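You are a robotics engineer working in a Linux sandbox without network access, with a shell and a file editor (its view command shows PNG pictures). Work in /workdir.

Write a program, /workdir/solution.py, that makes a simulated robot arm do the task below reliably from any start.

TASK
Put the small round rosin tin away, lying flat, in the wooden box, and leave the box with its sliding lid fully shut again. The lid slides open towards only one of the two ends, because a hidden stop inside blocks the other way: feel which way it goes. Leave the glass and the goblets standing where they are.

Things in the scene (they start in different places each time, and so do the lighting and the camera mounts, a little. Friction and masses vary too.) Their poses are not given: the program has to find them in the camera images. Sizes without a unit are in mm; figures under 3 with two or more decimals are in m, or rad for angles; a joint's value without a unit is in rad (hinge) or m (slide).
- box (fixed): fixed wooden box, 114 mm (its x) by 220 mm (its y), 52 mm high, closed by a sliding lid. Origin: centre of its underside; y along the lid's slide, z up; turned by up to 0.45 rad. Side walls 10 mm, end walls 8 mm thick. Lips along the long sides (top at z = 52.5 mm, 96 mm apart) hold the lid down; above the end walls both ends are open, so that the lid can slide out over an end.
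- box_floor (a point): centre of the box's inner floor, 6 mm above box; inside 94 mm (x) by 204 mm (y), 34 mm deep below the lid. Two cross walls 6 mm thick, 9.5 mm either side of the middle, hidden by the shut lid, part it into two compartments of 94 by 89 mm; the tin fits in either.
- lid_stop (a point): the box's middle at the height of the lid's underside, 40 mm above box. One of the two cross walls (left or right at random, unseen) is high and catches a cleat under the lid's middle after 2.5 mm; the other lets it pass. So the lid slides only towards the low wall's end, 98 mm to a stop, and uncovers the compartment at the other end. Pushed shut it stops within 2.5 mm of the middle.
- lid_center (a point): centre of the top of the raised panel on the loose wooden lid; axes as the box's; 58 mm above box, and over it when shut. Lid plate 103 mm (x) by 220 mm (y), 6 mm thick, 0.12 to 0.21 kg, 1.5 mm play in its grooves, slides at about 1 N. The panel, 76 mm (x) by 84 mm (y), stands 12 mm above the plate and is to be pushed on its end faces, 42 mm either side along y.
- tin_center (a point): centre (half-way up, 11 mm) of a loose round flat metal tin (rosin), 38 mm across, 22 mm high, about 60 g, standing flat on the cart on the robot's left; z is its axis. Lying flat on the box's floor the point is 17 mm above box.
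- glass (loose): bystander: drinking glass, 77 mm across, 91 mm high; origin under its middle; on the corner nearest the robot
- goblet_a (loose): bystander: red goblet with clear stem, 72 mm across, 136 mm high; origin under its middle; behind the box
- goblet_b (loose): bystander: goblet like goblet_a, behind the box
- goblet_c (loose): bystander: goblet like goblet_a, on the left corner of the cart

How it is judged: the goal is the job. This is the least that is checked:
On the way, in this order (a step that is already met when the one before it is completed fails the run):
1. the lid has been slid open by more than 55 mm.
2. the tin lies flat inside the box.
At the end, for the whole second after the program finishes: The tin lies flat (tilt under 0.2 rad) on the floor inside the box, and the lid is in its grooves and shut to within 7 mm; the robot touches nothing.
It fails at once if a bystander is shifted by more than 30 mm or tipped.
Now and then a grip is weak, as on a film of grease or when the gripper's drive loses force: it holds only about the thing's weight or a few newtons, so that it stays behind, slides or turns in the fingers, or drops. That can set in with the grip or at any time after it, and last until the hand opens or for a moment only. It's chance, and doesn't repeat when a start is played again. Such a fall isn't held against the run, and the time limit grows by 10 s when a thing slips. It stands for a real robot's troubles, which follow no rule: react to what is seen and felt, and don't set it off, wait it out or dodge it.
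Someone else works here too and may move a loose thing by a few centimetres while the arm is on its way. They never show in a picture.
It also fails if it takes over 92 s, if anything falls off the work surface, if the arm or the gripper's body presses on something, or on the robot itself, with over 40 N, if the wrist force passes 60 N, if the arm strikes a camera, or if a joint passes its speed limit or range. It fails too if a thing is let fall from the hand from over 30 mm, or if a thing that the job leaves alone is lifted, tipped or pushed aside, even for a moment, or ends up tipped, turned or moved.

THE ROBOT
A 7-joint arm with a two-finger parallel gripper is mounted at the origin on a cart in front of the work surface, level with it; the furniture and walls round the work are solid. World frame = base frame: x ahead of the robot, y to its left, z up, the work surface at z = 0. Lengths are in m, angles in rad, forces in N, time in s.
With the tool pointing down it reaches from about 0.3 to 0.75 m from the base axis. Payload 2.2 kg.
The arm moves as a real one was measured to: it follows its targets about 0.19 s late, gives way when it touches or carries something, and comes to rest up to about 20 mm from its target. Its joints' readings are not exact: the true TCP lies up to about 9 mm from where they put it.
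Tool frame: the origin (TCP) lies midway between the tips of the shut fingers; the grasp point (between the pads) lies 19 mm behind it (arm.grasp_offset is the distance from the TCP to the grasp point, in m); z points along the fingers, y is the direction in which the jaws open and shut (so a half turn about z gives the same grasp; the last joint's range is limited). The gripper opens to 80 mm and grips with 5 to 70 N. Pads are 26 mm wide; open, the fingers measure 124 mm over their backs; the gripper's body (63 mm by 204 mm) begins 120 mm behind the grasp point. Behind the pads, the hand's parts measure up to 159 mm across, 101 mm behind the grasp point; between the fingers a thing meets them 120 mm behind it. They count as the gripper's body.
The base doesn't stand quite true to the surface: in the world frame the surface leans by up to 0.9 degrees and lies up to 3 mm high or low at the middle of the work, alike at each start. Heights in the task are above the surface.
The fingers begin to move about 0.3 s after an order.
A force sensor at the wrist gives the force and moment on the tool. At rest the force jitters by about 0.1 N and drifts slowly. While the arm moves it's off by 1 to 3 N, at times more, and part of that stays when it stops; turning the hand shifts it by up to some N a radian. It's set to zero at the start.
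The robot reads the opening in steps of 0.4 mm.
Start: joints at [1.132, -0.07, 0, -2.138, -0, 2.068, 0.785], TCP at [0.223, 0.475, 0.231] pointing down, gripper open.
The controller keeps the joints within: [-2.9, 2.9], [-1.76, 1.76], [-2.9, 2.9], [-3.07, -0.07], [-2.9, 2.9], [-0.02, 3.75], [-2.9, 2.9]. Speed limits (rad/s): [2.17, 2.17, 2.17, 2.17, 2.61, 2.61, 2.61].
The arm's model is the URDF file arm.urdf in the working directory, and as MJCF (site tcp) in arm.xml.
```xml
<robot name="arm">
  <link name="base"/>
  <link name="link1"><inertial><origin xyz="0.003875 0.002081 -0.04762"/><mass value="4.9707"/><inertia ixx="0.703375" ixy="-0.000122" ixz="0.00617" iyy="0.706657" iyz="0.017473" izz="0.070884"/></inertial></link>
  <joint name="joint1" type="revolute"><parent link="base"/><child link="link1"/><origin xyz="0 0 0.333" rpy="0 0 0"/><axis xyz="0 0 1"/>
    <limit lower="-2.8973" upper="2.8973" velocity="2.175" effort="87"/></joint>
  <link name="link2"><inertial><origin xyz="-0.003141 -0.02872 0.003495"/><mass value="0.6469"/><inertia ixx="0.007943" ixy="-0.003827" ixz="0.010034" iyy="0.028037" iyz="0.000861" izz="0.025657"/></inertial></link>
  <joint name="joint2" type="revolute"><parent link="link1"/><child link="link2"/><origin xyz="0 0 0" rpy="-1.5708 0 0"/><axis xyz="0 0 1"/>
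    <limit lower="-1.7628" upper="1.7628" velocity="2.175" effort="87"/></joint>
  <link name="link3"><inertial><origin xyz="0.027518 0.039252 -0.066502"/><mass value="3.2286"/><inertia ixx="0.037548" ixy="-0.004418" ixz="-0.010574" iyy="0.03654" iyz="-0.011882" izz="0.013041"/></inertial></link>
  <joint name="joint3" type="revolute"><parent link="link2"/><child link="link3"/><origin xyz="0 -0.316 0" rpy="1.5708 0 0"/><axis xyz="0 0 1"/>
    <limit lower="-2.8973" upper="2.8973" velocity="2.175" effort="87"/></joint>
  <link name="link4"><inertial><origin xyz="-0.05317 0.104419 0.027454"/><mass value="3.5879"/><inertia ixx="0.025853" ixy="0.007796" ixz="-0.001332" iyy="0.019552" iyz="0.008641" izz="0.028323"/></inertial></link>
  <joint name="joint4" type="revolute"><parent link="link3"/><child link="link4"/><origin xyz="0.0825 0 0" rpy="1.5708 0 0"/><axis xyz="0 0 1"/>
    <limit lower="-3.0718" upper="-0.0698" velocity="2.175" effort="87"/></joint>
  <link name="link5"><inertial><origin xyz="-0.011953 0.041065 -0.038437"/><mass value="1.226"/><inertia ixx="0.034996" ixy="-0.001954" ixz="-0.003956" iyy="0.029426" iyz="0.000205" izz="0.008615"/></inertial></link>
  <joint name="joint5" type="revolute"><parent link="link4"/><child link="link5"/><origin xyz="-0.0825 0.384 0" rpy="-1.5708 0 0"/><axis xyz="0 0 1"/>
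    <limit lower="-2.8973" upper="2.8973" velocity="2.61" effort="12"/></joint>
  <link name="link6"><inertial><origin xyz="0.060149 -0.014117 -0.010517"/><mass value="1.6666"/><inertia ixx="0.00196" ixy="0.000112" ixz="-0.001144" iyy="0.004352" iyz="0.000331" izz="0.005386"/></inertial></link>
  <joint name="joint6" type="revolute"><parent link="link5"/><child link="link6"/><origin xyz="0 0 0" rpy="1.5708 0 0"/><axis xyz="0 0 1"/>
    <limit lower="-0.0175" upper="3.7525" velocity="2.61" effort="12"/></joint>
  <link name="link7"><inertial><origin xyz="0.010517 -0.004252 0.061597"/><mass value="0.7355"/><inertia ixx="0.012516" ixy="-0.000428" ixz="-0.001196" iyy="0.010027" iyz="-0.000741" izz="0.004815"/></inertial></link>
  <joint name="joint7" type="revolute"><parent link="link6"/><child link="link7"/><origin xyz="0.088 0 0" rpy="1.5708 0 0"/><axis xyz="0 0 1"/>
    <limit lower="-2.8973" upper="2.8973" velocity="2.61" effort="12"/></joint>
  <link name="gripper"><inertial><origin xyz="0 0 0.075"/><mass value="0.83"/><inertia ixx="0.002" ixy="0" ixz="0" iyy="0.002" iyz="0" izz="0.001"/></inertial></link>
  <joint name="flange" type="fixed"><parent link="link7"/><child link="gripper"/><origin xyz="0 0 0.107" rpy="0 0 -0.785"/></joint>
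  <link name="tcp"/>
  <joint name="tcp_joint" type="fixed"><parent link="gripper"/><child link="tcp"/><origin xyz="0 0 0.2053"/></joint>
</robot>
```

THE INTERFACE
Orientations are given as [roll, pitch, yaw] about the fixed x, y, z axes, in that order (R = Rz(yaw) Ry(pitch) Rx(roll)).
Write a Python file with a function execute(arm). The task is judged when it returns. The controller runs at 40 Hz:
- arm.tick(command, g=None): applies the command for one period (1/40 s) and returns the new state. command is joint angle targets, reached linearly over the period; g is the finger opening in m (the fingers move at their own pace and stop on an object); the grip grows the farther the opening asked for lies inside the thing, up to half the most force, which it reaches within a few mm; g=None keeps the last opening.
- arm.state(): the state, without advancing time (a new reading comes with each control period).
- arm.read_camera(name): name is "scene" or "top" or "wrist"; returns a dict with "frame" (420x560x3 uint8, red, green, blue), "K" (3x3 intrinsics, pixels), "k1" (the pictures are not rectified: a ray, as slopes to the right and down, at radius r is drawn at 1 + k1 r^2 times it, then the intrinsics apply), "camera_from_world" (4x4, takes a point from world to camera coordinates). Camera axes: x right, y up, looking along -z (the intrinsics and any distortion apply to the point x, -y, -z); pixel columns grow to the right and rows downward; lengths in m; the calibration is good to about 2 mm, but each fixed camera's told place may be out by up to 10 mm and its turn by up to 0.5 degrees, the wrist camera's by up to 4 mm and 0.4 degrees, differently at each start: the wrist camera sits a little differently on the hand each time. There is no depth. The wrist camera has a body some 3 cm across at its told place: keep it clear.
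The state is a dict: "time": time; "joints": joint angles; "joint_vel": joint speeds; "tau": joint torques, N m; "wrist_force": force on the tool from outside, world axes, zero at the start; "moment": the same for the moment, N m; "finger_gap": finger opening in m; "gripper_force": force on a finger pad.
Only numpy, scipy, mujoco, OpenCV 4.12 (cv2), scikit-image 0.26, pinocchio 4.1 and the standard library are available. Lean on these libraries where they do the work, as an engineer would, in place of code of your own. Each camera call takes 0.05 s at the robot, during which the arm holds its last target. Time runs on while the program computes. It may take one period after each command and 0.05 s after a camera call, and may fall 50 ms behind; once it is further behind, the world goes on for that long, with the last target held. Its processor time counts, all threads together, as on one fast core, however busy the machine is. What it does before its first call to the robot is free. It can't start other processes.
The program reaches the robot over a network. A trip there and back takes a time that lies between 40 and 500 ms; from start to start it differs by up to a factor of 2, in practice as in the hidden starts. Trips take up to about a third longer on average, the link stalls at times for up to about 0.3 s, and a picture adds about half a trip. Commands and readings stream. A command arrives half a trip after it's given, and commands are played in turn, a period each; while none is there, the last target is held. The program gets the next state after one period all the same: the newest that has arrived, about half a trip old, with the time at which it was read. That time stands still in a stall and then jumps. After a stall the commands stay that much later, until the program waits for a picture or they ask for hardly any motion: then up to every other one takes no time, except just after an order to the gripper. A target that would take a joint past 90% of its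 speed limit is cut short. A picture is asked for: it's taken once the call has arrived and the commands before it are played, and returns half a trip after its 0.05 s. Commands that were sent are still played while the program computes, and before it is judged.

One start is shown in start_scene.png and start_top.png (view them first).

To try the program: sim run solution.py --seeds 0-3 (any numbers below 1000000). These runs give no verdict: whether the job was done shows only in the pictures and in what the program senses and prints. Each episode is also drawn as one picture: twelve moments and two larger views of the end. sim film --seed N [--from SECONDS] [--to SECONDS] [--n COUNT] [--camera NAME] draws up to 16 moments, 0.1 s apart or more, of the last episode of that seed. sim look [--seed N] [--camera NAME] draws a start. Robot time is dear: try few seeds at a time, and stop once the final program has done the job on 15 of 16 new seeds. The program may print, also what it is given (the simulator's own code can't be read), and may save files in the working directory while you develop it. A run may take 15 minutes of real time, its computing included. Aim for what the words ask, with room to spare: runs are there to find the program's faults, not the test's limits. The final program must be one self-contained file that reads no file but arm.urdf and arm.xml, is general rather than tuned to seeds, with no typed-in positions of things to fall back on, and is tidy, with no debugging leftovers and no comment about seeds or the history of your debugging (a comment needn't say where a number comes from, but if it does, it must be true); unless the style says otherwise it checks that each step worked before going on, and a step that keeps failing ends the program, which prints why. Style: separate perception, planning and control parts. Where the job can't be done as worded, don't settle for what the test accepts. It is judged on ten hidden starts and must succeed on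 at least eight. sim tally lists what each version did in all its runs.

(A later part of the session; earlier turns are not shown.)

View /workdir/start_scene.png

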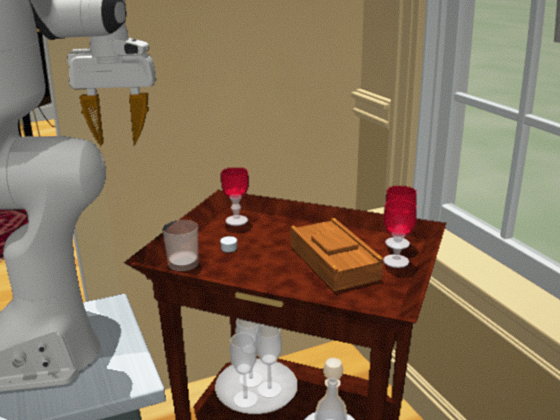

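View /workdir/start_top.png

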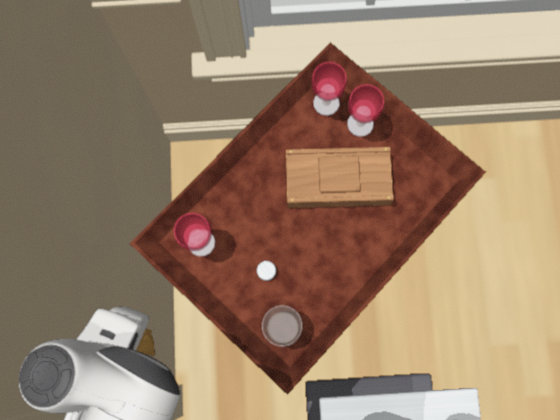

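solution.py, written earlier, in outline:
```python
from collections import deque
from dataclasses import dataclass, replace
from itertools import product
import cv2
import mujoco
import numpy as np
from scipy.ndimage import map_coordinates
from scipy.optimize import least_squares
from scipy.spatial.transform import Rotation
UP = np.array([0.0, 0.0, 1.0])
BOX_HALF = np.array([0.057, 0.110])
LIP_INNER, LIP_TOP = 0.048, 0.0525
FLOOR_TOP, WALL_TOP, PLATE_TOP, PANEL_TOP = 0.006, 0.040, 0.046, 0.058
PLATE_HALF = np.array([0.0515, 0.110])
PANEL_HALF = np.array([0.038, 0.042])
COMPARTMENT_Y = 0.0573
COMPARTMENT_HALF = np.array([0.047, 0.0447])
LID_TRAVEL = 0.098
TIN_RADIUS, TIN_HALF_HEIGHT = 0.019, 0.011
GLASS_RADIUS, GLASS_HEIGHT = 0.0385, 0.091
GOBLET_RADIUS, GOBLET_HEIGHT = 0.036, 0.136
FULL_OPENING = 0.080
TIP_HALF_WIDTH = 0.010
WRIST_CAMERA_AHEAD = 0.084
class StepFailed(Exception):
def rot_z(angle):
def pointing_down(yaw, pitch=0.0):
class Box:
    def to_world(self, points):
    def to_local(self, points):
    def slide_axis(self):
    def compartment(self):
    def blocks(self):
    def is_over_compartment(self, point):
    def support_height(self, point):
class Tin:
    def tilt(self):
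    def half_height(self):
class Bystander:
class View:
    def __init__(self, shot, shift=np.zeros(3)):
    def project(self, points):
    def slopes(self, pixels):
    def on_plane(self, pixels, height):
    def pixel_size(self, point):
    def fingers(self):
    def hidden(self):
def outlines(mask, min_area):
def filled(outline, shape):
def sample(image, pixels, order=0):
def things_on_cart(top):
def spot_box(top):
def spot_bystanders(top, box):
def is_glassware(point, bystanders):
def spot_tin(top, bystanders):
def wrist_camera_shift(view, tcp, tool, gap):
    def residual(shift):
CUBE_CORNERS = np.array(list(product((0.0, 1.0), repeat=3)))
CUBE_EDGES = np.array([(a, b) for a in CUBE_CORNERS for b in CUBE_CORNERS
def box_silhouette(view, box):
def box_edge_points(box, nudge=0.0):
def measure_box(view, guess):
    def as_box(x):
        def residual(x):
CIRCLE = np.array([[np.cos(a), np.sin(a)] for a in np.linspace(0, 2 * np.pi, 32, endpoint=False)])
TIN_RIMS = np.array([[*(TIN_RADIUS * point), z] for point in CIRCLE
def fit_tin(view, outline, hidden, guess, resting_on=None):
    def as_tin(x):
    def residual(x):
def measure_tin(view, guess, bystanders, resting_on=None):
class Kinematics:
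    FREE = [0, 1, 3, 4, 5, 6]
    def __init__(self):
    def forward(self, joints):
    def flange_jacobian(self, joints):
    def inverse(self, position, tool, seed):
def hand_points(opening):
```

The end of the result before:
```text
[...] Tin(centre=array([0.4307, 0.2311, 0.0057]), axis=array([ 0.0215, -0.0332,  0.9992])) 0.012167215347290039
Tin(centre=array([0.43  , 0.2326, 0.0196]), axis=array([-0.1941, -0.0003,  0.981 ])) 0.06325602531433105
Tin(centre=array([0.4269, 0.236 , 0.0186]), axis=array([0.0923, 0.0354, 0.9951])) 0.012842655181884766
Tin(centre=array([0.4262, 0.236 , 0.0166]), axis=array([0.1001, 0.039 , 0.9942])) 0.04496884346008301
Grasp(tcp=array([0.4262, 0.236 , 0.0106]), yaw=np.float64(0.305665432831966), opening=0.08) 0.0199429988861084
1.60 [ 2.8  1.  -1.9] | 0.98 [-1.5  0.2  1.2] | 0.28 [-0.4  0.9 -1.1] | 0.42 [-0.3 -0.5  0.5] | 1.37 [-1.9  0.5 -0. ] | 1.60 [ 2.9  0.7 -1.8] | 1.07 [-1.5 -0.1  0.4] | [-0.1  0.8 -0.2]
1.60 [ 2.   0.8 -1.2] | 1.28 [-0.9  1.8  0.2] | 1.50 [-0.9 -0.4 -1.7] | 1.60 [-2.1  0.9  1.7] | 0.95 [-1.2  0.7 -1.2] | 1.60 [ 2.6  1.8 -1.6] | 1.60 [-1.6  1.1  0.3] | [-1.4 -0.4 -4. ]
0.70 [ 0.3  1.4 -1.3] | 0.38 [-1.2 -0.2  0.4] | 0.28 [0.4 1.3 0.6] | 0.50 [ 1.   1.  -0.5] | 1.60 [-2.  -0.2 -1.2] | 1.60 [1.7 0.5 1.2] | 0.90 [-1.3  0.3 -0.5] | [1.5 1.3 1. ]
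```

```bash
cd /workdir; cat > wrap.txt <<'E'


_execute = execute
def execute(arm):
    import pickle, time
    log, pics = [], []
    class W:
        grasp_offset = arm.grasp_offset
        def state(s): return arm.state()
        def tick(s, q, g=None):
            st = arm.tick(q, g); log.append((np.array(q), g, st, JOB[0].robot.position.copy())); return st
        def read_camera(s, n):
            p = arm.read_camera(n); j = JOB[0]; pics.append((n, p, arm.state(), j.camera_shift.copy(), j.box and vars(j.box).copy(), j.tin and vars(j.tin).copy())); return p
    JOB = []
    oi = Job.__init__
    def init(s, a): oi(s, a); JOB.append(s)
    Job.__init__ = init
    om = measure_tin
    def mt(*a):
        t = om(*a); JOB[0].say('   . tin %s' % (t and (np.round(t.centre*1e3,1), np.round(JOB[0].box.to_local(t.centre)*1e3,1), round(t.tilt,2), 'rel', np.round((t.centre-JOB[0].robot.tcp)@JOB[0].robot.tool*1e3,1)),)); return t
    globals()['measure_tin'] = mt
    ob = measure_box
    def mb(*a):
        b = ob(*a); JOB[0].say('   . box %s %.3f %.1f shift %s' % (np.round(b.origin*1e3,1), b.yaw, b.lid*1e3, np.round(JOB[0].camera_shift*1e3,1))); return b
    globals()['measure_box'] = mb
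    of = Controller.feel
    def fe(s, *a, **k):
        r = of(s, *a, **k); JOB[0].say('   . feel %s %s' % (r is not None, np.round(JOB[0].box.to_local(s.tcp if r is None else r)*1e3,1))); return r
    Controller.feel = fe
    if 'INJECT' in globals(): INJECT(JOB)
    try: _execute(W())
    finally:
        n = 'data/run_%d.pkl' % (time.time()*1000); print(n); pickle.dump((log, pics), open(n, 'wb'))
E
cat solution.py wrap.txt > dev.py; sim run dev.py --seeds 0-1
```

```text
seed 0: ran (73.78 s, 0.33 s of it while the program computed)
  peaks (forces smoothed over 0.04 s; joint_speed as a share of its limit): {'wrist_N': 8.2, 'joint_speed': 0.66}
  printed:
    [  2.6 s]    . box [591.7  88.4   8.6] -0.441 0.4 shift [-0.8 -0.4 -0.6]
    [  6.5 s]    . feel True [ 0.  67.  43.6]
    [  8.7 s]    . feel True [ 0.8 50.9 48.7]
    [  8.7 s] pushed the lid to -1 mm, stop felt
    [ 12.7 s]    . feel True [ -0.3 -66.1  44.3]
    [ 17.1 s]    . feel True [-0.5 43.3 49. ]
    [ 17.1 s] pushed the lid to +95 mm, stop felt
    [ 20.1 s]    . box [592.6  88.7   8.5] -0.448 98.1 shift [-0.8 -0.4 -0.6]
    [ 20.1 s] the lid is open: seen at +98.1 mm
    [ 22.0 s]    . tin (array([426.2, 236.3,  19.2]), array([-213.8,   61.1,   10.7]), 0.05, 'rel', array([ 49.7,   0.4, 107.5]))
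    [ 24.4 s]    . tin (array([426.3, 235.8,  16.6]), array([-213.6,   60.7,    8.2]), 0.13, 'rel', array([ 0.5, -1.3, 28.9]))
    [ 26.2 s]    . feel False [-213.4   60.6    5.9]
    [ 26.3 s]    . tin (array([425.5, 235.6,  14.7]), array([-214.2,   60.1,    6.3]), 0.13, 'rel', array([-1. , -0.1, -0.4]))
    [ 29.0 s] put the tin in: poor grip: 34 mm, 35 N
    [ 30.7 s]    . tin (array([426.3, 236.6,  19.5]), array([-213.9,   61.4,   11. ]), 0.04, 'rel', array([ 54.9,   1.5, 112.9]))
    [ 32.9 s]    . tin (array([425.9, 235.7,  15.6]), array([-213.9,   60.4,    7.1]), 0.11, 'rel', array([-0.7,  0.5, 29.2]))
    [ 34.8 s]    . feel False [-213.5   60.7    5.3]
    [ 35.0 s]    . tin (array([425.4, 235.5,  14.4]), array([-214.3,   60. ,    6. ]), 0.12, 'rel', array([-1.3, -0.1, -0.6]))
    [ 37.6 s] put the tin in: poor grip: 34 mm, 35 N
    [ 39.3 s]    . tin (array([426.3, 236.3,  19.6]), array([-213.8,   61.1,   11.2]), 0.04, 'rel', array([ 54.6,  -1.6, 112.4]))
    [ 41.6 s]    . tin (array([426. , 235.6,  15.7]), array([-213.7,   60.4,    7.3]), 0.12, 'rel', array([-0.6,  1.7, 29.4]))
    [ 43.5 s]    . feel False [-213.2   60.6    5.8]
    [ 43.6 s]    . tin (array([425.6, 235.5,  14.8]), array([-214.1,   60.1,    6.3]), 0.13, 'rel', array([-1.1, -0.3, -0.5]))
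    [ 46.3 s] put the tin in: poor grip: 34 mm, 35 N
    [ 48.0 s]    . tin (array([426.5, 236.3,  20.3]), array([-213.6,   61.2,   11.9]), 0.04, 'rel', array([ 54.9,  -1.1, 112.5]))
    [ 50.3 s]    . tin (array([426.5, 235.4,  16.3]), array([-213.3,   60.4,    7.9]), 0.12, 'rel', array([-0.3,  0.9, 29.3]))
    [ 52.2 s]    . feel False [-212.6   60.4    6. ]
    [ 52.3 s]    . tin (array([425.7, 235.2,  14.7]), array([-213.9,   59.9,    6.3]), 0.12, 'rel', array([-1.4, -0.6, -0.3]))
    [ 54.9 s] put the tin in: poor grip: 34 mm, 35 N
    [ 56.6 s]    . tin (array([426.6, 235.5,  19.3]), array([-213.1,   60.5,   10.8]), 0.06, 'rel', array([ 54.2,  -1.2, 113. ]))
    [ 58.9 s]    . tin (array([426.5, 235.1,  16.1]), array([-213. ,   60.1,    7.6]), 0.11, 'rel', array([-0.1,  1.2, 28.9]))
    [ 60.8 s]    . feel False [-213.2   60.6    6.2]
    [ 60.9 s]    . tin (array([426.2, 235. ,  15.2]), array([-213.3,   59.9,    6.8]), 0.14, 'rel', array([-0.7,  0.4, -0.6]))
    [ 63.5 s] put the tin in: poor grip: 34 mm, 35 N
    [ 65.2 s]    . tin (array([426.5, 235.8,  19.7]), array([-213.4,   60.8,   11.2]), 0.05, 'rel', array([ 53.9,  -2.2, 113.8]))
    [ 67.5 s]    . tin (array([426.5, 235.2,  16.3]), array([-213.1,   60.3,    7.9]), 0.12, 'rel', array([-0.1,  0.8, 28.8]))
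    [ 69.4 s]    . feel False [-212.6   60.3    6.5]
    [ 69.5 s]    . tin (array([426. , 235. ,  15.2]), array([-213.5,   59.9,    6.7]), 0.13, 'rel', array([-1.1, -0.3, -0.2]))
    [ 72.1 s] put the tin in: poor grip: 34 mm, 35 N
    [ 72.1 s] giving up: could not put the tin in in 6 tries: poor grip: 34 mm, 35 N
    data/run_1799213385722.pkl
seed 1: ran (48.87 s, 0.1 s of it while the program computed)
  peaks (forces smoothed over 0.04 s; joint_speed as a share of its limit): {'wrist_N': 8.17, 'joint_speed': 0.65}
  printed:
    [  2.5 s]    . box [585.1 135.4   7.1] -0.021 -0.4 shift [ 2.6  0.1 -1. ]
    [  6.5 s]    . feel True [ 0.1 66.3 44. ]
    [  8.6 s]    . feel True [ 0.3 51.9 48.6]
    [  8.6 s] pushed the lid to -0 mm, stop felt
    [ 12.5 s]    . feel True [ -0.8 -65.9  45.5]
    [ 17.1 s]    . feel True [-0.1 44.5 51.2]
    [ 17.1 s] pushed the lid to +97 mm, stop felt
    [ 20.2 s]    . box [585.6 135.6   7.3] -0.024 97.2 shift [ 2.6  0.1 -1. ]
    [ 20.2 s] the lid is open: seen at +97.2 mm
    [ 22.0 s]    . tin (array([419.2, 230.5,  17.7]), array([-168.6,   90.8,   10.5]), 0.03, 'rel', array([ 58. ,  17.7, 108.7]))
    [ 24.5 s]    . tin (array([418.2, 229.6,  13.5]), array([-169.6,   89.9,    6.3]), 0.1, 'rel', array([-1.1, -1. , 30. ]))
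    [ 26.4 s]    . feel False [-169.5   90.3    3.6]
    [ 26.5 s]    . tin (array([417.9, 229.6,  13.3]), array([-169.9,   89.9,    6.1]), 0.12, 'rel', array([-0.8,  0.3, -2.5]))
    [ 29.9 s]    . tin (array([582.7,  79.3,  90. ]), array([ -1.6, -56.4,  82.7]), 0.19, 'rel', array([-0.1,  0.3, -3.4]))
    [ 32.5 s]    . feel True [  0.8 -56.9  13.5]
    [ 35.4 s]    . tin (array([585.6,  80. ,  22.8]), array([  1.3, -55.6,  15.5]), 0.08, 'rel', array([ 55.5,  -3. , 106.2]))
    [ 35.4 s] the tin lies in the box, tilted by 0.08 rad
    [ 39.5 s]    . feel True [-1.00e-01  1.63e+02  4.21e+01]
    [ 44.1 s]    . feel True [ 0.1 51.7 47.8]
    [ 44.1 s] pushed the lid to -0 mm, stop felt
    [ 47.2 s]    . box [585.1 134.9   7.2] -0.020 -2.3 shift [ 2.6  0.1 -1. ]
    [ 47.2 s] the lid is shut: seen at -2.3 mm
    [ 47.2 s] done: the tin lies in the box and the lid is shut
    data/run_1799213363127.pkl
seed 0 drawn, picture: /workdir/pics/film_9_0.png
seed 1 drawn, picture: /workdir/pics/film_9_1.png
2 run
```

View /workdir/pics/film_9_1.png

```bash
cd /workdir; cat > show.py <<'E'
import pickle,sys,cv2,numpy as np
log,pics=pickle.load(open(sys.argv[1],'rb'))
ims=[]
for n,p,s,*_ in pics[1:]:
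    im=p['frame'][...,::-1].copy();cv2.putText(im,'%.1f'%s['time'],(5,20),0,.7,(255,255,0),2);ims.append(im)
a=int(sys.argv[2]) if len(sys.argv)>2 else 0
ims=ims[a:a+12]
while len(ims)%3: ims.append(0*ims[0])
cv2.imwrite('o.png',np.vstack([np.hstack(ims[i:i+3]) for i in range(0,len(ims),3)]))
E
python3 show.py data/run_1799213363127.pkl; cat > tr.py <<'E'
import pickle,sys,numpy as np
from solution import *
np.set_printoptions(precision=1,suppress=True,linewidth=200)
log,pics=pickle.load(open(sys.argv[1],'rb'));k=Kinematics();a,b,st=float(sys.argv[2]),float(sys.argv[3]),int(sys.argv[4])
box=Box(**pics[2][4])
for q,g,s,p in log[::st]:
    if a<=s['time']<=b: print('%.2f'%s['time'],box.to_local(p)*1e3,box.to_local(k.forward(s['joints'])[0])*1e3,s['wrist_force']@rot_z(box.yaw),'g %.0f %.1f %.1f'%(g*1e3,s['finger_gap']*1e3,s['gripper_force']))
E
python3 tr.py data/run_1799213363127.pkl 4.5 9.6 4;python3 tr.py data/run_1799213363127.pkl 13 18 6; python3 tr.py data/run_1799213363127.pkl 26 34.5 4; python3 tr.py data/run_1799213385722.pkl 26.4 28.5 3
```

View /workdir/o.png

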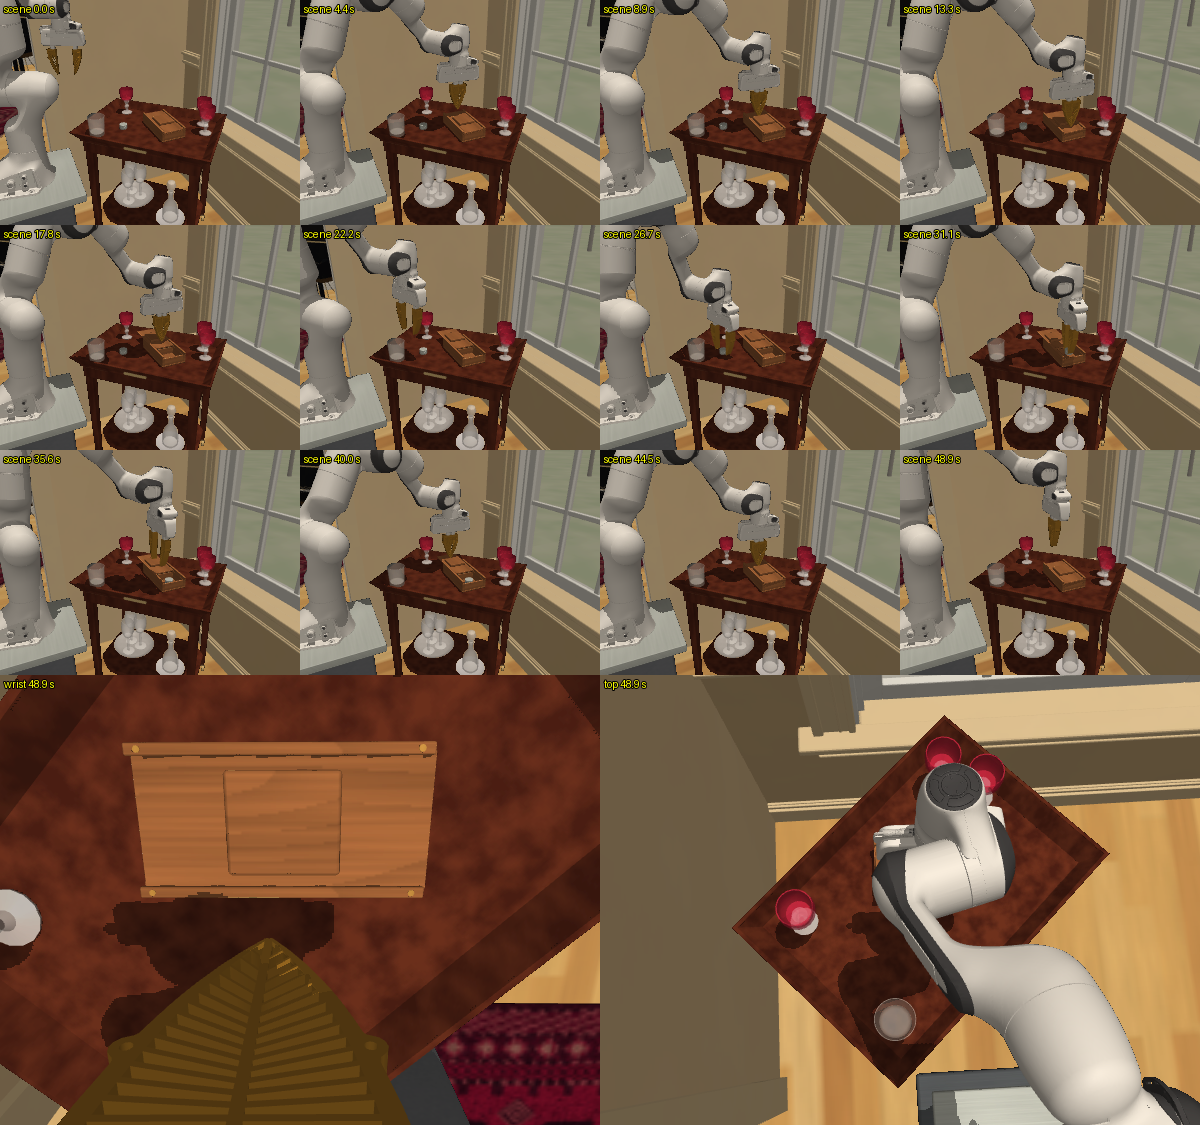

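```text
4.53 [ 0.  65.6 66.4] [-2.3 65.4 78.9] [1.2 0.6 0.5] g 0 0.4 0.0
4.62 [ 0.  65.6 66. ] [-1.7 65.7 74.6] [1.2 0.3 0.3] g 0 0.4 0.0
4.72 [ 0.  65.6 66. ] [-1.4 65.8 69.9] [0.6 0.3 0.1] g 0 0.4 0.0
4.83 [ 0.  65.6 66. ] [-1.2 65.8 66.8] [ 0.5  0.6 -0.5] g 0 0.4 0.0
4.92 [ 0.  65.6 65.9] [-1.  65.9 65.9] [ 0.3  0.4 -0.2] g 0 0.4 0.0
5.03 [ 0.  65.6 64.1] [-0.6 66.  66. ] [0.3 0.2 0. ] g 0 0.4 0.0
5.12 [ 0.  65.6 61.6] [-0.4 66.1 66.1] [0.4 0.3 0.3] g 0 0.4 0.0
5.22 [ 0.  65.6 59.1] [-0.  66.3 66. ] [0.4 0.7 0.3] g 0 0.4 0.0
5.33 [ 0.  65.6 56.6] [ 0.3 66.4 65.1] [0.  0.4 0.5] g 0 0.4 0.0
5.42 [ 0.  65.6 54.1] [ 0.3 66.4 63. ] [ 0.3  0.2 -0.2] g 0 0.4 0.0
5.53 [ 0.  65.6 51.6] [ 0.2 66.3 60.2] [0.6 0.4 0.4] g 0 0.4 0.0
5.62 [ 0.  65.6 49.1] [ 0.  66.3 57.3] [-0.   0.7  0. ] g 0 0.4 0.0
5.72 [ 0.  65.6 46.6] [-0.  66.3 54.6] [ 0.2  0.5 -0.3] g 0 0.4 0.0
5.83 [ 0.  65.6 44.1] [-0.1 66.2 52.1] [ 0.1  0.4 -0.1] g 0 0.4 0.0
5.92 [ 0.  65.6 41.6] [-0.1 66.2 49.6] [-0.   0.7 -0.4] g 0 0.4 0.0
6.03 [ 0.  65.6 39.1] [-0.1 66.2 47.2] [0.4 0.4 0. ] g 0 0.4 0.0
6.12 [ 0.  65.6 36.6] [-0.1 66.2 44.8] [ 0.4  0.7 -0. ] g 0 0.4 0.0
6.22 [ 0.  65.6 44. ] [ 0.1 66.3 44.1] [-1.3  0.   5.4] g 0 0.4 2.5
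6.33 [ 0.  65.6 44. ] [ 0.1 66.3 44.1] [-1.4 -0.2  5.2] g 0 0.4 2.7
6.42 [ 0.  65.6 44. ] [ 0.4 66.4 44.9] [0.4 0.7 0.3] g 0 0.4 0.0
6.53 [ 0.  65.6 44.4] [ 0.7 66.5 45.2] [ 0.5  0.4 -0. ] g 0 0.4 0.0
6.62 [ 0.  65.6 46.5] [ 0.7 66.5 45.2] [0.5 0.6 0. ] g 0 0.4 0.0
6.72 [ 0.  65.6 48.6] [ 0.8 66.6 45.3] [0.2 0.2 0.1] g 0 0.4 0.0
6.83 [ 0.  65.6 49. ] [ 1.2 66.7 45.7] [ 0.3  0.5 -0.4] g 0 0.4 0.0
6.92 [ 0.  65.6 49. ] [ 1.6 66.9 46.8] [ 0.1  0.6 -0.1] g 0 0.4 0.0
7.03 [ 0.  65.6 49. ] [ 1.8 66.9 48. ] [0.4 0.4 0.1] g 0 0.4 0.0
7.12 [ 0.  65.6 49. ] [ 1.7 66.9 48.6] [0.3 0.6 0.2] g 0 0.4 0.0
7.22 [ 0.  65.6 49. ] [ 1.6 66.8 48.7] [ 0.3  0.2 -0.1] g 0 0.4 0.0
7.33 [ 0.  64.8 49. ] [ 1.4 66.8 48.7] [0.3 0.2 0. ] g 0 0.4 0.0
7.42 [-0.  62.2 49. ] [ 1.3 66.7 48.7] [ 0.2  0.3 -0.1] g 0 0.4 0.0
7.53 [-0. 59. 49.] [ 1.3 66.3 48.6] [ 0.   0.5 -0.1] g 0 0.4 0.0
7.62 [-0.  55.8 49. ] [ 0.9 63.9 48.2] [-0.2  0.6 -0.2] g 0 0.4 0.0
7.72 [-0.  52.6 49. ] [ 0.7 60.1 48.1] [0.5 0.3 0.2] g 0 0.4 0.0
7.83 [-0.  49.4 49. ] [ 0.5 56.1 48.1] [-0.1  1.1  0.7] g 0 0.4 0.0
7.92 [-0.  46.2 49. ] [ 0.4 52.7 48.4] [0.2 0.7 0. ] g 0 0.4 0.3
8.03 [-0. 43. 49.] [ 0.3 52.4 48.4] [ 0.7  2.6 -0. ] g 0 0.4 0.9
8.12 [-0.  39.8 49. ] [ 0.3 52.2 48.5] [ 0.8  4.3 -0.8] g 0 0.4 1.9
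8.22 [-0.  36.6 49. ] [ 0.3 52.  48.6] [ 0.4  5.8 -1.1] g 0 0.4 2.6
8.32 [-0.  33.4 49. ] [ 0.3 51.9 48.6] [ 0.2  7.2 -1.1] g 0 0.4 3.3
8.43 [-0.  51.9 49. ] [ 0.3 51.8 48.6] [ 0.4  8.2 -1.2] g 0 0.4 3.9
8.53 [-0.  51.9 49. ] [ 0.  52.8 48.8] [ 0.3  0.8 -0.2] g 0 0.4 0.0
8.62 [-0. 52. 49.] [-0.9 53.  49.1] [ 0.4  0.8 -0. ] g 0 0.4 0.0
8.72 [ 0.  54.1 49. ] [-1.1 52.9 49.4] [ 0.4  0.5 -0. ] g 0 0.4 0.0
8.82 [-0.  57.8 49. ] [-1.2 52.9 49.6] [ 0.4  0.3 -0.1] g 0 0.4 0.0
8.93 [-0.  59.8 50. ] [-1.3 53.4 49.9] [ 0.   0.2 -0.3] g 0 0.4 0.0
9.03 [-0.  59.9 55.4] [-1.5 55.5 50.6] [ 0.4 -0.1 -0.4] g 0 0.4 0.0
9.12 [-0.  59.9 64.9] [-2.  58.5 51.6] [-0.   0.6  0.2] g 0 0.4 0.0
9.22 [-0.  59.9 74.9] [-1.8 60.4 53.7] [ 0.8  0.7 -0.3] g 0 0.4 0.0
9.32 [-0.  59.9 81.4] [-0.9 60.8 58.8] [ 0.1  0.5 -0.5] g 0 0.4 0.0
9.43 [-0.  59.9 83. ] [ 0.4 60.4 67.2] [ 0.3  0.8 -0.3] g 0 0.4 0.0
9.53 [-0.  59.4 83. ] [ 1.5 59.9 76.4] [-0.   0.5  0.2] g 0 0.4 0.0
13.07 [ -0.  -66.   50.5] [  2.6 -65.3  49.9] [0.4 0.6 0.2] g 0 0.4 0.0
13.22 [ -0.  -66.   50.5] [  2.6 -65.3  50. ] [0.4 0.3 0. ] g 0 0.4 0.0
13.38 [ -0.  -66.   50.5] [  2.3 -65.4  50. ] [0.4 0.6 0. ] g 0 0.4 0.0
13.53 [ -0.  -66.   50.5] [  2.2 -65.5  49.9] [ 0.4  0.5 -0.1] g 0 0.4 0.0
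13.68 [ -0.  -66.   50.5] [  2.1 -65.5  49.9] [0.4 0.4 0.1] g 0 0.4 0.0
13.82 [ -0.  -64.1  50.5] [  2.1 -65.6  49.9] [ 0.4  0.5 -0.1] g 0 0.4 0.0
13.97 [  0.  -59.4  50.5] [  2.  -64.6  49.9] [0.4 0.2 0.2] g 0 0.4 0.0
14.12 [  0.  -54.6  50.5] [  1.3 -59.9  49.9] [ 0.6  0.3 -0. ] g 0 0.4 0.0
14.28 [  0.  -49.8  50.5] [  0.4 -54.6  49.9] [ 0.4 -0.4  0.3] g 0 0.4 0.3
14.43 [  0.  -45.   50.5] [ -0.3 -50.2  49.9] [ 0.6 -0.1 -0.3] g 0 0.4 0.2
14.57 [  0.  -40.2  50.5] [ -1.  -45.9  49.9] [ 0.4  0.3 -0.1] g 0 0.4 0.3
14.72 [  0.  -35.4  50.5] [ -1.5 -41.5  50.1] [ 0.5 -0.3 -0.1] g 0 0.4 0.3
14.88 [ -0.  -30.5  50.5] [ -1.9 -36.8  50.6] [ 0.7 -0.4  0.1] g 0 0.4 0.3
15.03 [ -0.  -22.4  50.5] [ -2.3 -32.1  51.3] [ 0.6 -0.8 -0.3] g 0 0.4 0.3
15.18 [ -0.  -12.8  50.5] [ -2.6 -26.5  52.1] [ 0.3 -0.6 -0.6] g 0 0.4 0.3
15.32 [-0.  -3.2 50.5] [ -2.6 -18.1  52.4] [ 0.6 -0.4 -0.9] g 0 0.4 0.2
15.47 [-0.   6.5 50.5] [-2.4 -8.2 52.3] [ 0.4 -0.7  0.5] g 0 0.4 0.3
15.62 [-0.  16.1 50.5] [-1.9  1.5 52.1] [-0.3 -0.3  0.1] g 0 0.4 0.3
15.78 [-0.  25.7 50.5] [-1.4 10.7 52. ] [ 0.4 -0.2 -0.7] g 0 0.4 0.3
15.93 [-0.  35.3 50.5] [-0.9 20.  51.8] [ 0.7 -0.3  0.5] g 0 0.4 0.3
16.07 [-0.  43.  50.5] [-0.6 29.3 51.5] [-0.2 -1.1 -0.4] g 0 0.4 0.3
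16.23 [-0.  47.8 50.5] [-0.4 38.4 51.1] [-0.1  0.1  0.3] g 0 0.4 0.3
16.38 [-0.  52.6 50.5] [-0.1 44.  50.8] [ 0.2 -3.6  1.8] g 0 0.4 2.3
16.52 [-0.  57.4 50.5] [-0.1 43.9 50.9] [-0.2 -3.5  1. ] g 0 0.4 1.9
16.68 [-0.  62.2 50.5] [-0.1 44.2 51. ] [-0.3 -5.2  1.8] g 0 0.4 2.8
16.82 [-0.  44.5 50.5] [-0.1 44.6 51.3] [-0.3 -6.7  1.8] g 0 0.4 3.6
16.98 [-0.  44.5 50.5] [-0.  44.1 51.4] [-0.7 -3.5  2.2] g 0 0.4 2.4
17.12 [-0.  44.1 50.5] [ 1.5 41.3 50. ] [ 0.4  0.4 -0.1] g 0 0.4 0.0
17.27 [ 0.  39.5 50.5] [ 1.8 41.  49.3] [0.2 0.5 0. ] g 0 0.4 0.0
17.43 [-0.  36.5 52.3] [ 2.2 40.  48.8] [ 0.1  0.5 -0.3] g 0 0.4 0.0
17.57 [-0.  36.5 63.6] [ 2.6 35.8 48.2] [-0.1  0.3 -0.5] g 0 0.4 0.0
17.73 [-0.  36.5 77.7] [ 4.2 33.5 52.3] [ 0.8  1.3 -0.7] g 0 0.4 0.0
17.88 [-0.  36.5 83. ] [ 4.1 34.7 64.5] [1.1 0.5 0.3] g 0 0.4 0.0
26.08 [-168.8   90.7    0.5] [-168.4   91.2    9.5] [-0.1  0.   0.2] g 80 80.1 0.0
26.18 [-168.8   90.7    0.5] [-168.5   91.2    6.3] [-0.8 -0.2 -0.2] g 80 80.1 0.0
26.28 [-168.8   90.7    0.5] [-168.7   91.1    4.4] [-0.7 -0.3 -0.3] g 80 80.1 0.0
26.52 [-168.8   90.7    0.5] [-168.4   91.3    3.8] [-0.9 -0.2 -0. ] g 22 80.1 0.0
26.62 [-168.8   90.7    0.5] [-168.4   91.3    3.9] [-0.8 -0.2  0. ] g 22 80.1 0.0
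26.73 [-168.8   90.7    0.5] [-168.4   91.3    3.9] [-0.8 -0.2  0.1] g 22 80.1 0.0
26.82 [-168.8   90.7    0.5] [-168.4   91.4    3.9] [-0.8 -0.3  0. ] g 22 80.1 0.0
26.93 [-168.8   90.7    0.5] [-168.4   91.3    3.9] [-0.8 -0.2  0.2] g 22 76.5 0.0
27.02 [-168.8   90.7    0.5] [-168.4   91.3    3.9] [-0.8 -0.2  0. ] g 22 67.5 0.0
27.12 [-168.8   90.7    0.5] [-168.4   91.3    3.9] [-0.8 -0.3  0.1] g 22 57.8 0.0
27.23 [-168.8   90.7    0.5] [-168.4   91.4    3.9] [-0.8 -0.3  0. ] g 22 47.7 0.0
27.32 [-168.8   90.7    0.5] [-168.4   91.3    3.9] [-0.7 -0.7  0.1] g 22 37.7 0.2
27.43 [-168.8   90.7    0.5] [-168.4   91.4    3.9] [-0.7 -0.3 -0.1] g 22 34.1 35.0
27.52 [-168.8   90.7    0.5] [-168.4   91.4    3.9] [-0.9 -0.3 -0.1] g 22 34.1 35.0
27.62 [-168.8   90.7    0.6] [-168.4   91.4    3.9] [-0.8 -0.3 -0.1] g 22 34.1 35.0
27.73 [-168.8   90.7    4.1] [-168.4   91.4    3.9] [-0.8 -0.2 -0.2] g 22 34.1 35.0
27.82 [-168.8   90.7   13.9] [-168.4   91.4    3.9] [-0.8 -0.2 -0.1] g 22 34.1 35.0
27.93 [-168.8   90.7   29.5] [-168.3   91.4    4.4] [-1.  -0.3 -0.9] g 22 34.1 35.0
28.02 [-168.8   90.7   47.5] [-168.8   91.1    8.3] [-0.8  0.4 -1.6] g 22 34.1 35.0
28.12 [-168.8   90.7   63.8] [-168.9   91.1   18.2] [-0.5  0.1 -0.9] g 22 34.1 35.0
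28.23 [-167.6   89.7   75. ] [-167.3   92.    34.4] [ 0.   0.6 -0.1] g 22 34.1 35.0
28.32 [-162.1   84.8   79.7] [-165.7   92.8   53.2] [-0.1 -1.  -0. ] g 22 34.1 35.0
28.43 [-150.5   74.7   80.2] [-164.8   92.9   70. ] [-0.9 -0.7  0.6] g 22 34.1 35.0
28.52 [-132.9   59.3   80.2] [-162.7   90.9   80.4] [-1.1 -0.   1.5] g 22 34.1 35.0
28.62 [-110.6   39.8   80.2] [-156.3   84.4   83.6] [-2.3  0.4 -0.8] g 22 34.1 35.0
28.73 [-85.5  18.   80.2] [-144.6   71.1   84.5] [-3.   0.6  0.4] g 22 34.1 35.0
28.82 [-60.4  -4.   80.2] [-126.5   51.9   85.1] [-1.8  1.3 -0.9] g 22 34.1 35.0
28.93 [-37.7 -23.8  80.2] [-103.5   29.    85.7] [-2.5 -0.3  0.8] g 22 34.1 35.0
29.02 [-19.5 -39.7  80.2] [-78.7   5.1  86.1] [ 0.1 -0.9 -0.6] g 22 34.1 35.0
29.12 [ -7.3 -50.4  80.2] [-54.9 -17.4  85.9] [-0.4 -0.5 -0.8] g 22 34.1 35.0
29.23 [ -1.2 -55.7  80.2] [-34.5 -36.   84.9] [-2.4 -0.1 -2.1] g 22 34.1 35.0
29.32 [  0.3 -57.   80.2] [-18.9 -49.3  83.2] [-1.6 -2.2 -0.5] g 22 34.1 35.0
29.43 [  0.3 -57.   80.2] [ -8.8 -56.6  81.2] [-0.6 -0.3 -0.6] g 22 34.1 35.0
29.52 [  0.3 -57.   80.2] [ -3.7 -58.7  79.6] [-0.8 -0.6 -1.2] g 22 34.1 35.0
29.62 [  0.3 -57.   80.2] [ -1.9 -58.2  78.7] [-0.8 -0.1 -0.7] g 22 34.1 35.0
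29.73 [  0.3 -57.   80.2] [ -1.3 -57.6  78.7] [-1.2  0.1 -0.7] g 22 34.1 35.0
29.97 [  0.3 -57.   80.1] [ -1.1 -55.7  79.6] [-1.   0.1 -0.5] g 22 34.1 35.0
30.07 [  0.3 -57.   78.3] [ -1.1 -55.3  79.7] [-1.3 -0.1 -0.4] g 22 34.1 35.0
30.17 [  0.3 -57.   74.6] [ -1.1 -55.3  79.7] [-1.3 -0.2 -0.5] g 22 34.1 35.0
30.27 [  0.3 -57.   69.6] [ -1.3 -55.3  79.3] [-1.  -0.1 -0.3] g 22 34.1 35.0
30.37 [  0.3 -57.   64.6] [ -1.6 -55.4  77.4] [-0.7  0.  -0.1] g 22 34.1 35.0
30.47 [  0.3 -57.   59.6] [ -1.8 -55.4  73.6] [-0.8 -0.3 -0.5] g 22 34.1 35.0
30.57 [  0.3 -57.   54.6] [ -1.9 -55.6  68.4] [-0.6 -0.3 -0.5] g 22 34.1 35.0
30.67 [  0.3 -57.   49.6] [ -1.7 -55.8  62.9] [-1.5  0.5 -0.3] g 22 34.1 35.0
30.77 [  0.3 -57.   44.6] [ -1.4 -56.1  57.4] [-2.5 -0.  -0.8] g 22 34.1 35.0
30.87 [  0.3 -57.   39.6] [ -1.  -56.4  52.3] [-1.7 -0.6 -0.5] g 22 34.1 35.0
30.97 [  0.3 -57.   34.9] [ -0.7 -56.6  47.3] [-0.7 -0.3 -1.2] g 22 34.1 35.0
31.07 [  0.3 -57.   32.1] [ -0.3 -56.8  42.5] [-1.1 -0.  -0.6] g 22 34.1 35.0
31.17 [  0.3 -57.   29.6] [ -0.1 -56.8  37.9] [-1.3 -0.  -0.6] g 22 34.1 35.0
31.27 [  0.3 -57.   27.1] [  0.1 -56.8  33.9] [-0.7  0.2 -0.5] g 22 34.1 35.0
31.37 [  0.3 -57.   24.6] [  0.2 -56.8  31. ] [-1.2  0.2  0. ] g 22 34.1 35.0
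31.47 [  0.3 -57.   22.1] [  0.5 -56.8  28.7] [-1.3  0.1 -0.4] g 22 34.1 35.0
31.57 [  0.3 -57.   19.6] [  0.7 -56.8  26.6] [-1.2 -0.  -0.5] g 22 34.1 35.0
31.67 [  0.3 -57.   17.1] [  0.8 -56.7  24.4] [-1.  -0.2 -0.9] g 22 34.1 35.0
31.77 [  0.3 -57.   14.6] [  0.8 -56.7  22.1] [-1.1 -0.3 -0.5] g 22 34.1 35.0
31.87 [  0.3 -57.   12.1] [  0.7 -56.8  19.6] [-1.1 -0.2 -0.2] g 22 34.1 35.0
31.97 [  0.3 -57.    9.6] [  0.6 -56.8  17. ] [-1.4  0.3 -0.7] g 22 34.1 35.0
32.07 [  0.3 -57.    7.1] [  0.6 -56.8  14.5] [-1.1 -0.1 -1. ] g 22 34.1 35.0
32.17 [  0.3 -57.    4.6] [  1.  -56.7  13.7] [-3.  -0.4  5.2] g 22 34.1 35.0
32.27 [  0.3 -57.   13.7] [  1.3 -56.6  13.7] [-2.4 -0.2  3.7] g 22 34.1 35.0
32.37 [  0.3 -57.   13.7] [  1.5 -56.6  13.7] [-1.9 -0.   3.5] g 22 34.1 35.0
32.47 [  0.3 -57.   13.7] [  1.6 -56.6  13.9] [-1.4 -0.  -0.5] g 22 34.1 35.0
32.57 [  0.3 -57.   13.7] [  1.6 -56.6  13.9] [-1.3 -0.1 -0.5] g 45 34.1 35.0
32.67 [  0.3 -57.   13.7] [  1.6 -56.6  13.9] [-1.3 -0.1 -0.4] g 45 34.1 35.0
32.77 [  0.3 -57.   13.7] [  1.6 -56.6  13.9] [-1.5 -0.  -0.4] g 45 34.1 35.0
32.87 [  0.3 -57.   13.7] [  1.6 -56.6  13.9] [-1.3 -0.  -0.6] g 45 35.9 3.8
32.97 [  0.3 -57.   13.7] [  1.6 -56.6  13.9] [-1.4 -0.1  0.3] g 45 43.1 0.0
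33.07 [  0.3 -57.   14.2] [  1.6 -56.6  13.9] [-1.4  0.   0.2] g 45 44.9 0.0
33.17 [  0.3 -57.   19. ] [  1.6 -56.6  13.9] [-1.4 -0.1  0.2] g 45 44.9 0.0
33.27 [  0.3 -57.   29.3] [  1.7 -56.6  14.1] [-1.  -0.1  0.1] g 45 44.9 0.0
33.37 [  0.3 -57.   42.6] [  1.4 -56.6  15.9] [-1.5 -0.1 -0.8] g 45 44.9 0.0
33.47 [  0.3 -57.   54.6] [  1.2 -56.7  21.9] [-1.   0.2 -1. ] g 45 44.9 0.0
33.57 [  0.3 -57.   61.8] [  2.5 -56.5  33.1] [-2.1  1.2 -1. ] g 45 44.9 0.0
33.67 [  0.3 -57.   63.7] [  3.9 -56.3  46.8] [-1.   1.1  1. ] g 45 44.9 0.0
33.77 [  0.3 -57.   64.2] [  4.4 -56.2  58.8] [-0.3 -0.1  0.1] g 80 44.9 0.0
33.87 [  0.3 -57.   68.1] [  4.3 -56.2  65.9] [-1.2  0.1  1. ] g 80 44.9 0.0
33.97 [  0.3 -57.   75. ] [  3.9 -56.2  68.2] [-1.1 -0.3  0.2] g 80 44.9 0.0
34.07 [  0.2 -57.   81. ] [  2.9 -56.4  68.7] [-1.  -0.5 -0.4] g 80 45.2 0.0
34.17 [ -2.3 -57.   85.2] [  1.7 -56.6  70.9] [-1.3 -0.4 -0.8] g 80 52.8 0.0
34.27 [ -9.7 -57.   90.8] [  0.8 -56.7  75.7] [-1.8 -0.1 -0.1] g 80 62.5 0.0
34.37 [-20.9 -56.9  99.3] [ -0.6 -56.8  81.3] [-1.  -0.6  0.4] g 80 72.2 0.0
34.47 [-33.2 -56.9 108.6] [ -4.7 -56.9  86.7] [-0.8 -0.3 -0.3] g 80 79.0 0.0
26.42 [-212.5   62.6    2. ] [-212.3   62.8    5.8] [ 1.3 -0.2  0. ] g 22 80.1 0.0
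26.49 [-212.5   62.6    2. ] [-212.4   62.9    5.8] [ 1.2 -0.1  0. ] g 22 80.1 0.0
26.57 [-212.5   62.6    2. ] [-212.4   62.9    5.8] [ 1.1 -0.2  0. ] g 22 80.1 0.0
26.64 [-212.5   62.6    2. ] [-212.4   62.9    5.8] [ 1.2 -0.2 -0. ] g 22 80.1 0.0
26.72 [-212.5   62.6    2. ] [-212.4   62.9    5.8] [ 1.2 -0.2  0. ] g 22 79.0 0.0
26.79 [-212.5   62.6    2. ] [-212.4   62.9    5.8] [ 1.1 -0.2 -0.1] g 22 73.2 0.0
26.87 [-212.5   62.6    2. ] [-212.4   62.9    5.8] [ 1.1 -0.3 -0. ] g 22 66.1 0.0
26.94 [-212.5   62.6    2. ] [-212.4   62.9    5.8] [ 1.1 -0.2 -0. ] g 22 58.5 0.0
27.02 [-212.5   62.6    2. ] [-212.4   62.9    5.8] [ 1.2 -0.2  0.1] g 22 51.0 0.0
27.09 [-212.5   62.6    2. ] [-212.4   62.9    5.8] [ 1.1 -0.2  0. ] g 22 43.4 0.0
27.17 [-212.5   62.6    2. ] [-212.4   62.9    5.8] [ 1.1 -0.3 -0. ] g 22 35.9 2.7
27.24 [-212.5   62.6    2. ] [-212.4   62.9    5.8] [ 1.1 -0.2  0. ] g 22 33.7 35.0
27.32 [-212.5   62.6    2. ] [-212.4   62.9    5.8] [ 1.2 -0.2 -0.1] g 22 33.7 35.0
27.39 [-212.5   62.6    2. ] [-212.4   62.9    5.8] [ 1.1 -0.2 -0.1] g 22 33.7 35.0
27.47 [-212.5   62.6    2. ] [-212.4   62.9    5.8] [ 1.2 -0.2  0. ] g 80 33.7 35.0
27.54 [-212.5   62.6    2. ] [-212.4   62.9    5.8] [ 1.2 -0.2 -0. ] g 80 33.7 35.0
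27.62 [-212.5   62.6    2. ] [-212.4   62.9    5.8] [ 1.1 -0.2 -0. ] g 80 33.7 35.0
27.69 [-212.5   62.6    2. ] [-212.4   62.9    5.8] [ 1.2 -0.2 -0.1] g 80 33.7 35.0
27.77 [-212.5   62.6    2. ] [-212.4   62.9    5.8] [ 1.1 -0.  -0. ] g 80 35.2 8.9
27.84 [-212.5   62.6    2. ] [-212.4   62.9    5.8] [ 1.1 -0.2  0. ] g 80 40.9 0.0
27.92 [-212.5   62.6    2. ] [-212.4   62.9    5.8] [ 1.2 -0.2  0. ] g 80 47.7 0.0
27.99 [-212.5   62.6    2. ] [-212.4   62.9    5.8] [ 1.1 -0.2 -0. ] g 80 55.3 0.0
28.07 [-212.5   62.6    2. ] [-212.4   62.9    5.8] [ 1.2 -0.2  0. ] g 80 62.8 0.0
28.14 [-212.5   62.6    2. ] [-212.4   62.9    5.8] [ 1.1 -0.2 -0. ] g 80 70.4 0.0
28.22 [-212.5   62.6    2. ] [-212.4   62.9    5.8] [ 1.  -0.2  0. ] g 80 77.2 0.0
28.29 [-212.5   62.6    2.1] [-212.4   62.9    5.8] [ 1.1 -0.1  0.1] g 80 79.3 0.0
28.37 [-212.5   62.6    3.2] [-212.4   62.9    5.8] [ 1.1 -0.2  0. ] g 80 80.1 0.0
28.44 [-212.5   62.6    7.4] [-212.4   62.9    5.8] [ 1.1 -0.2  0. ] g 80 80.1 0.0
```

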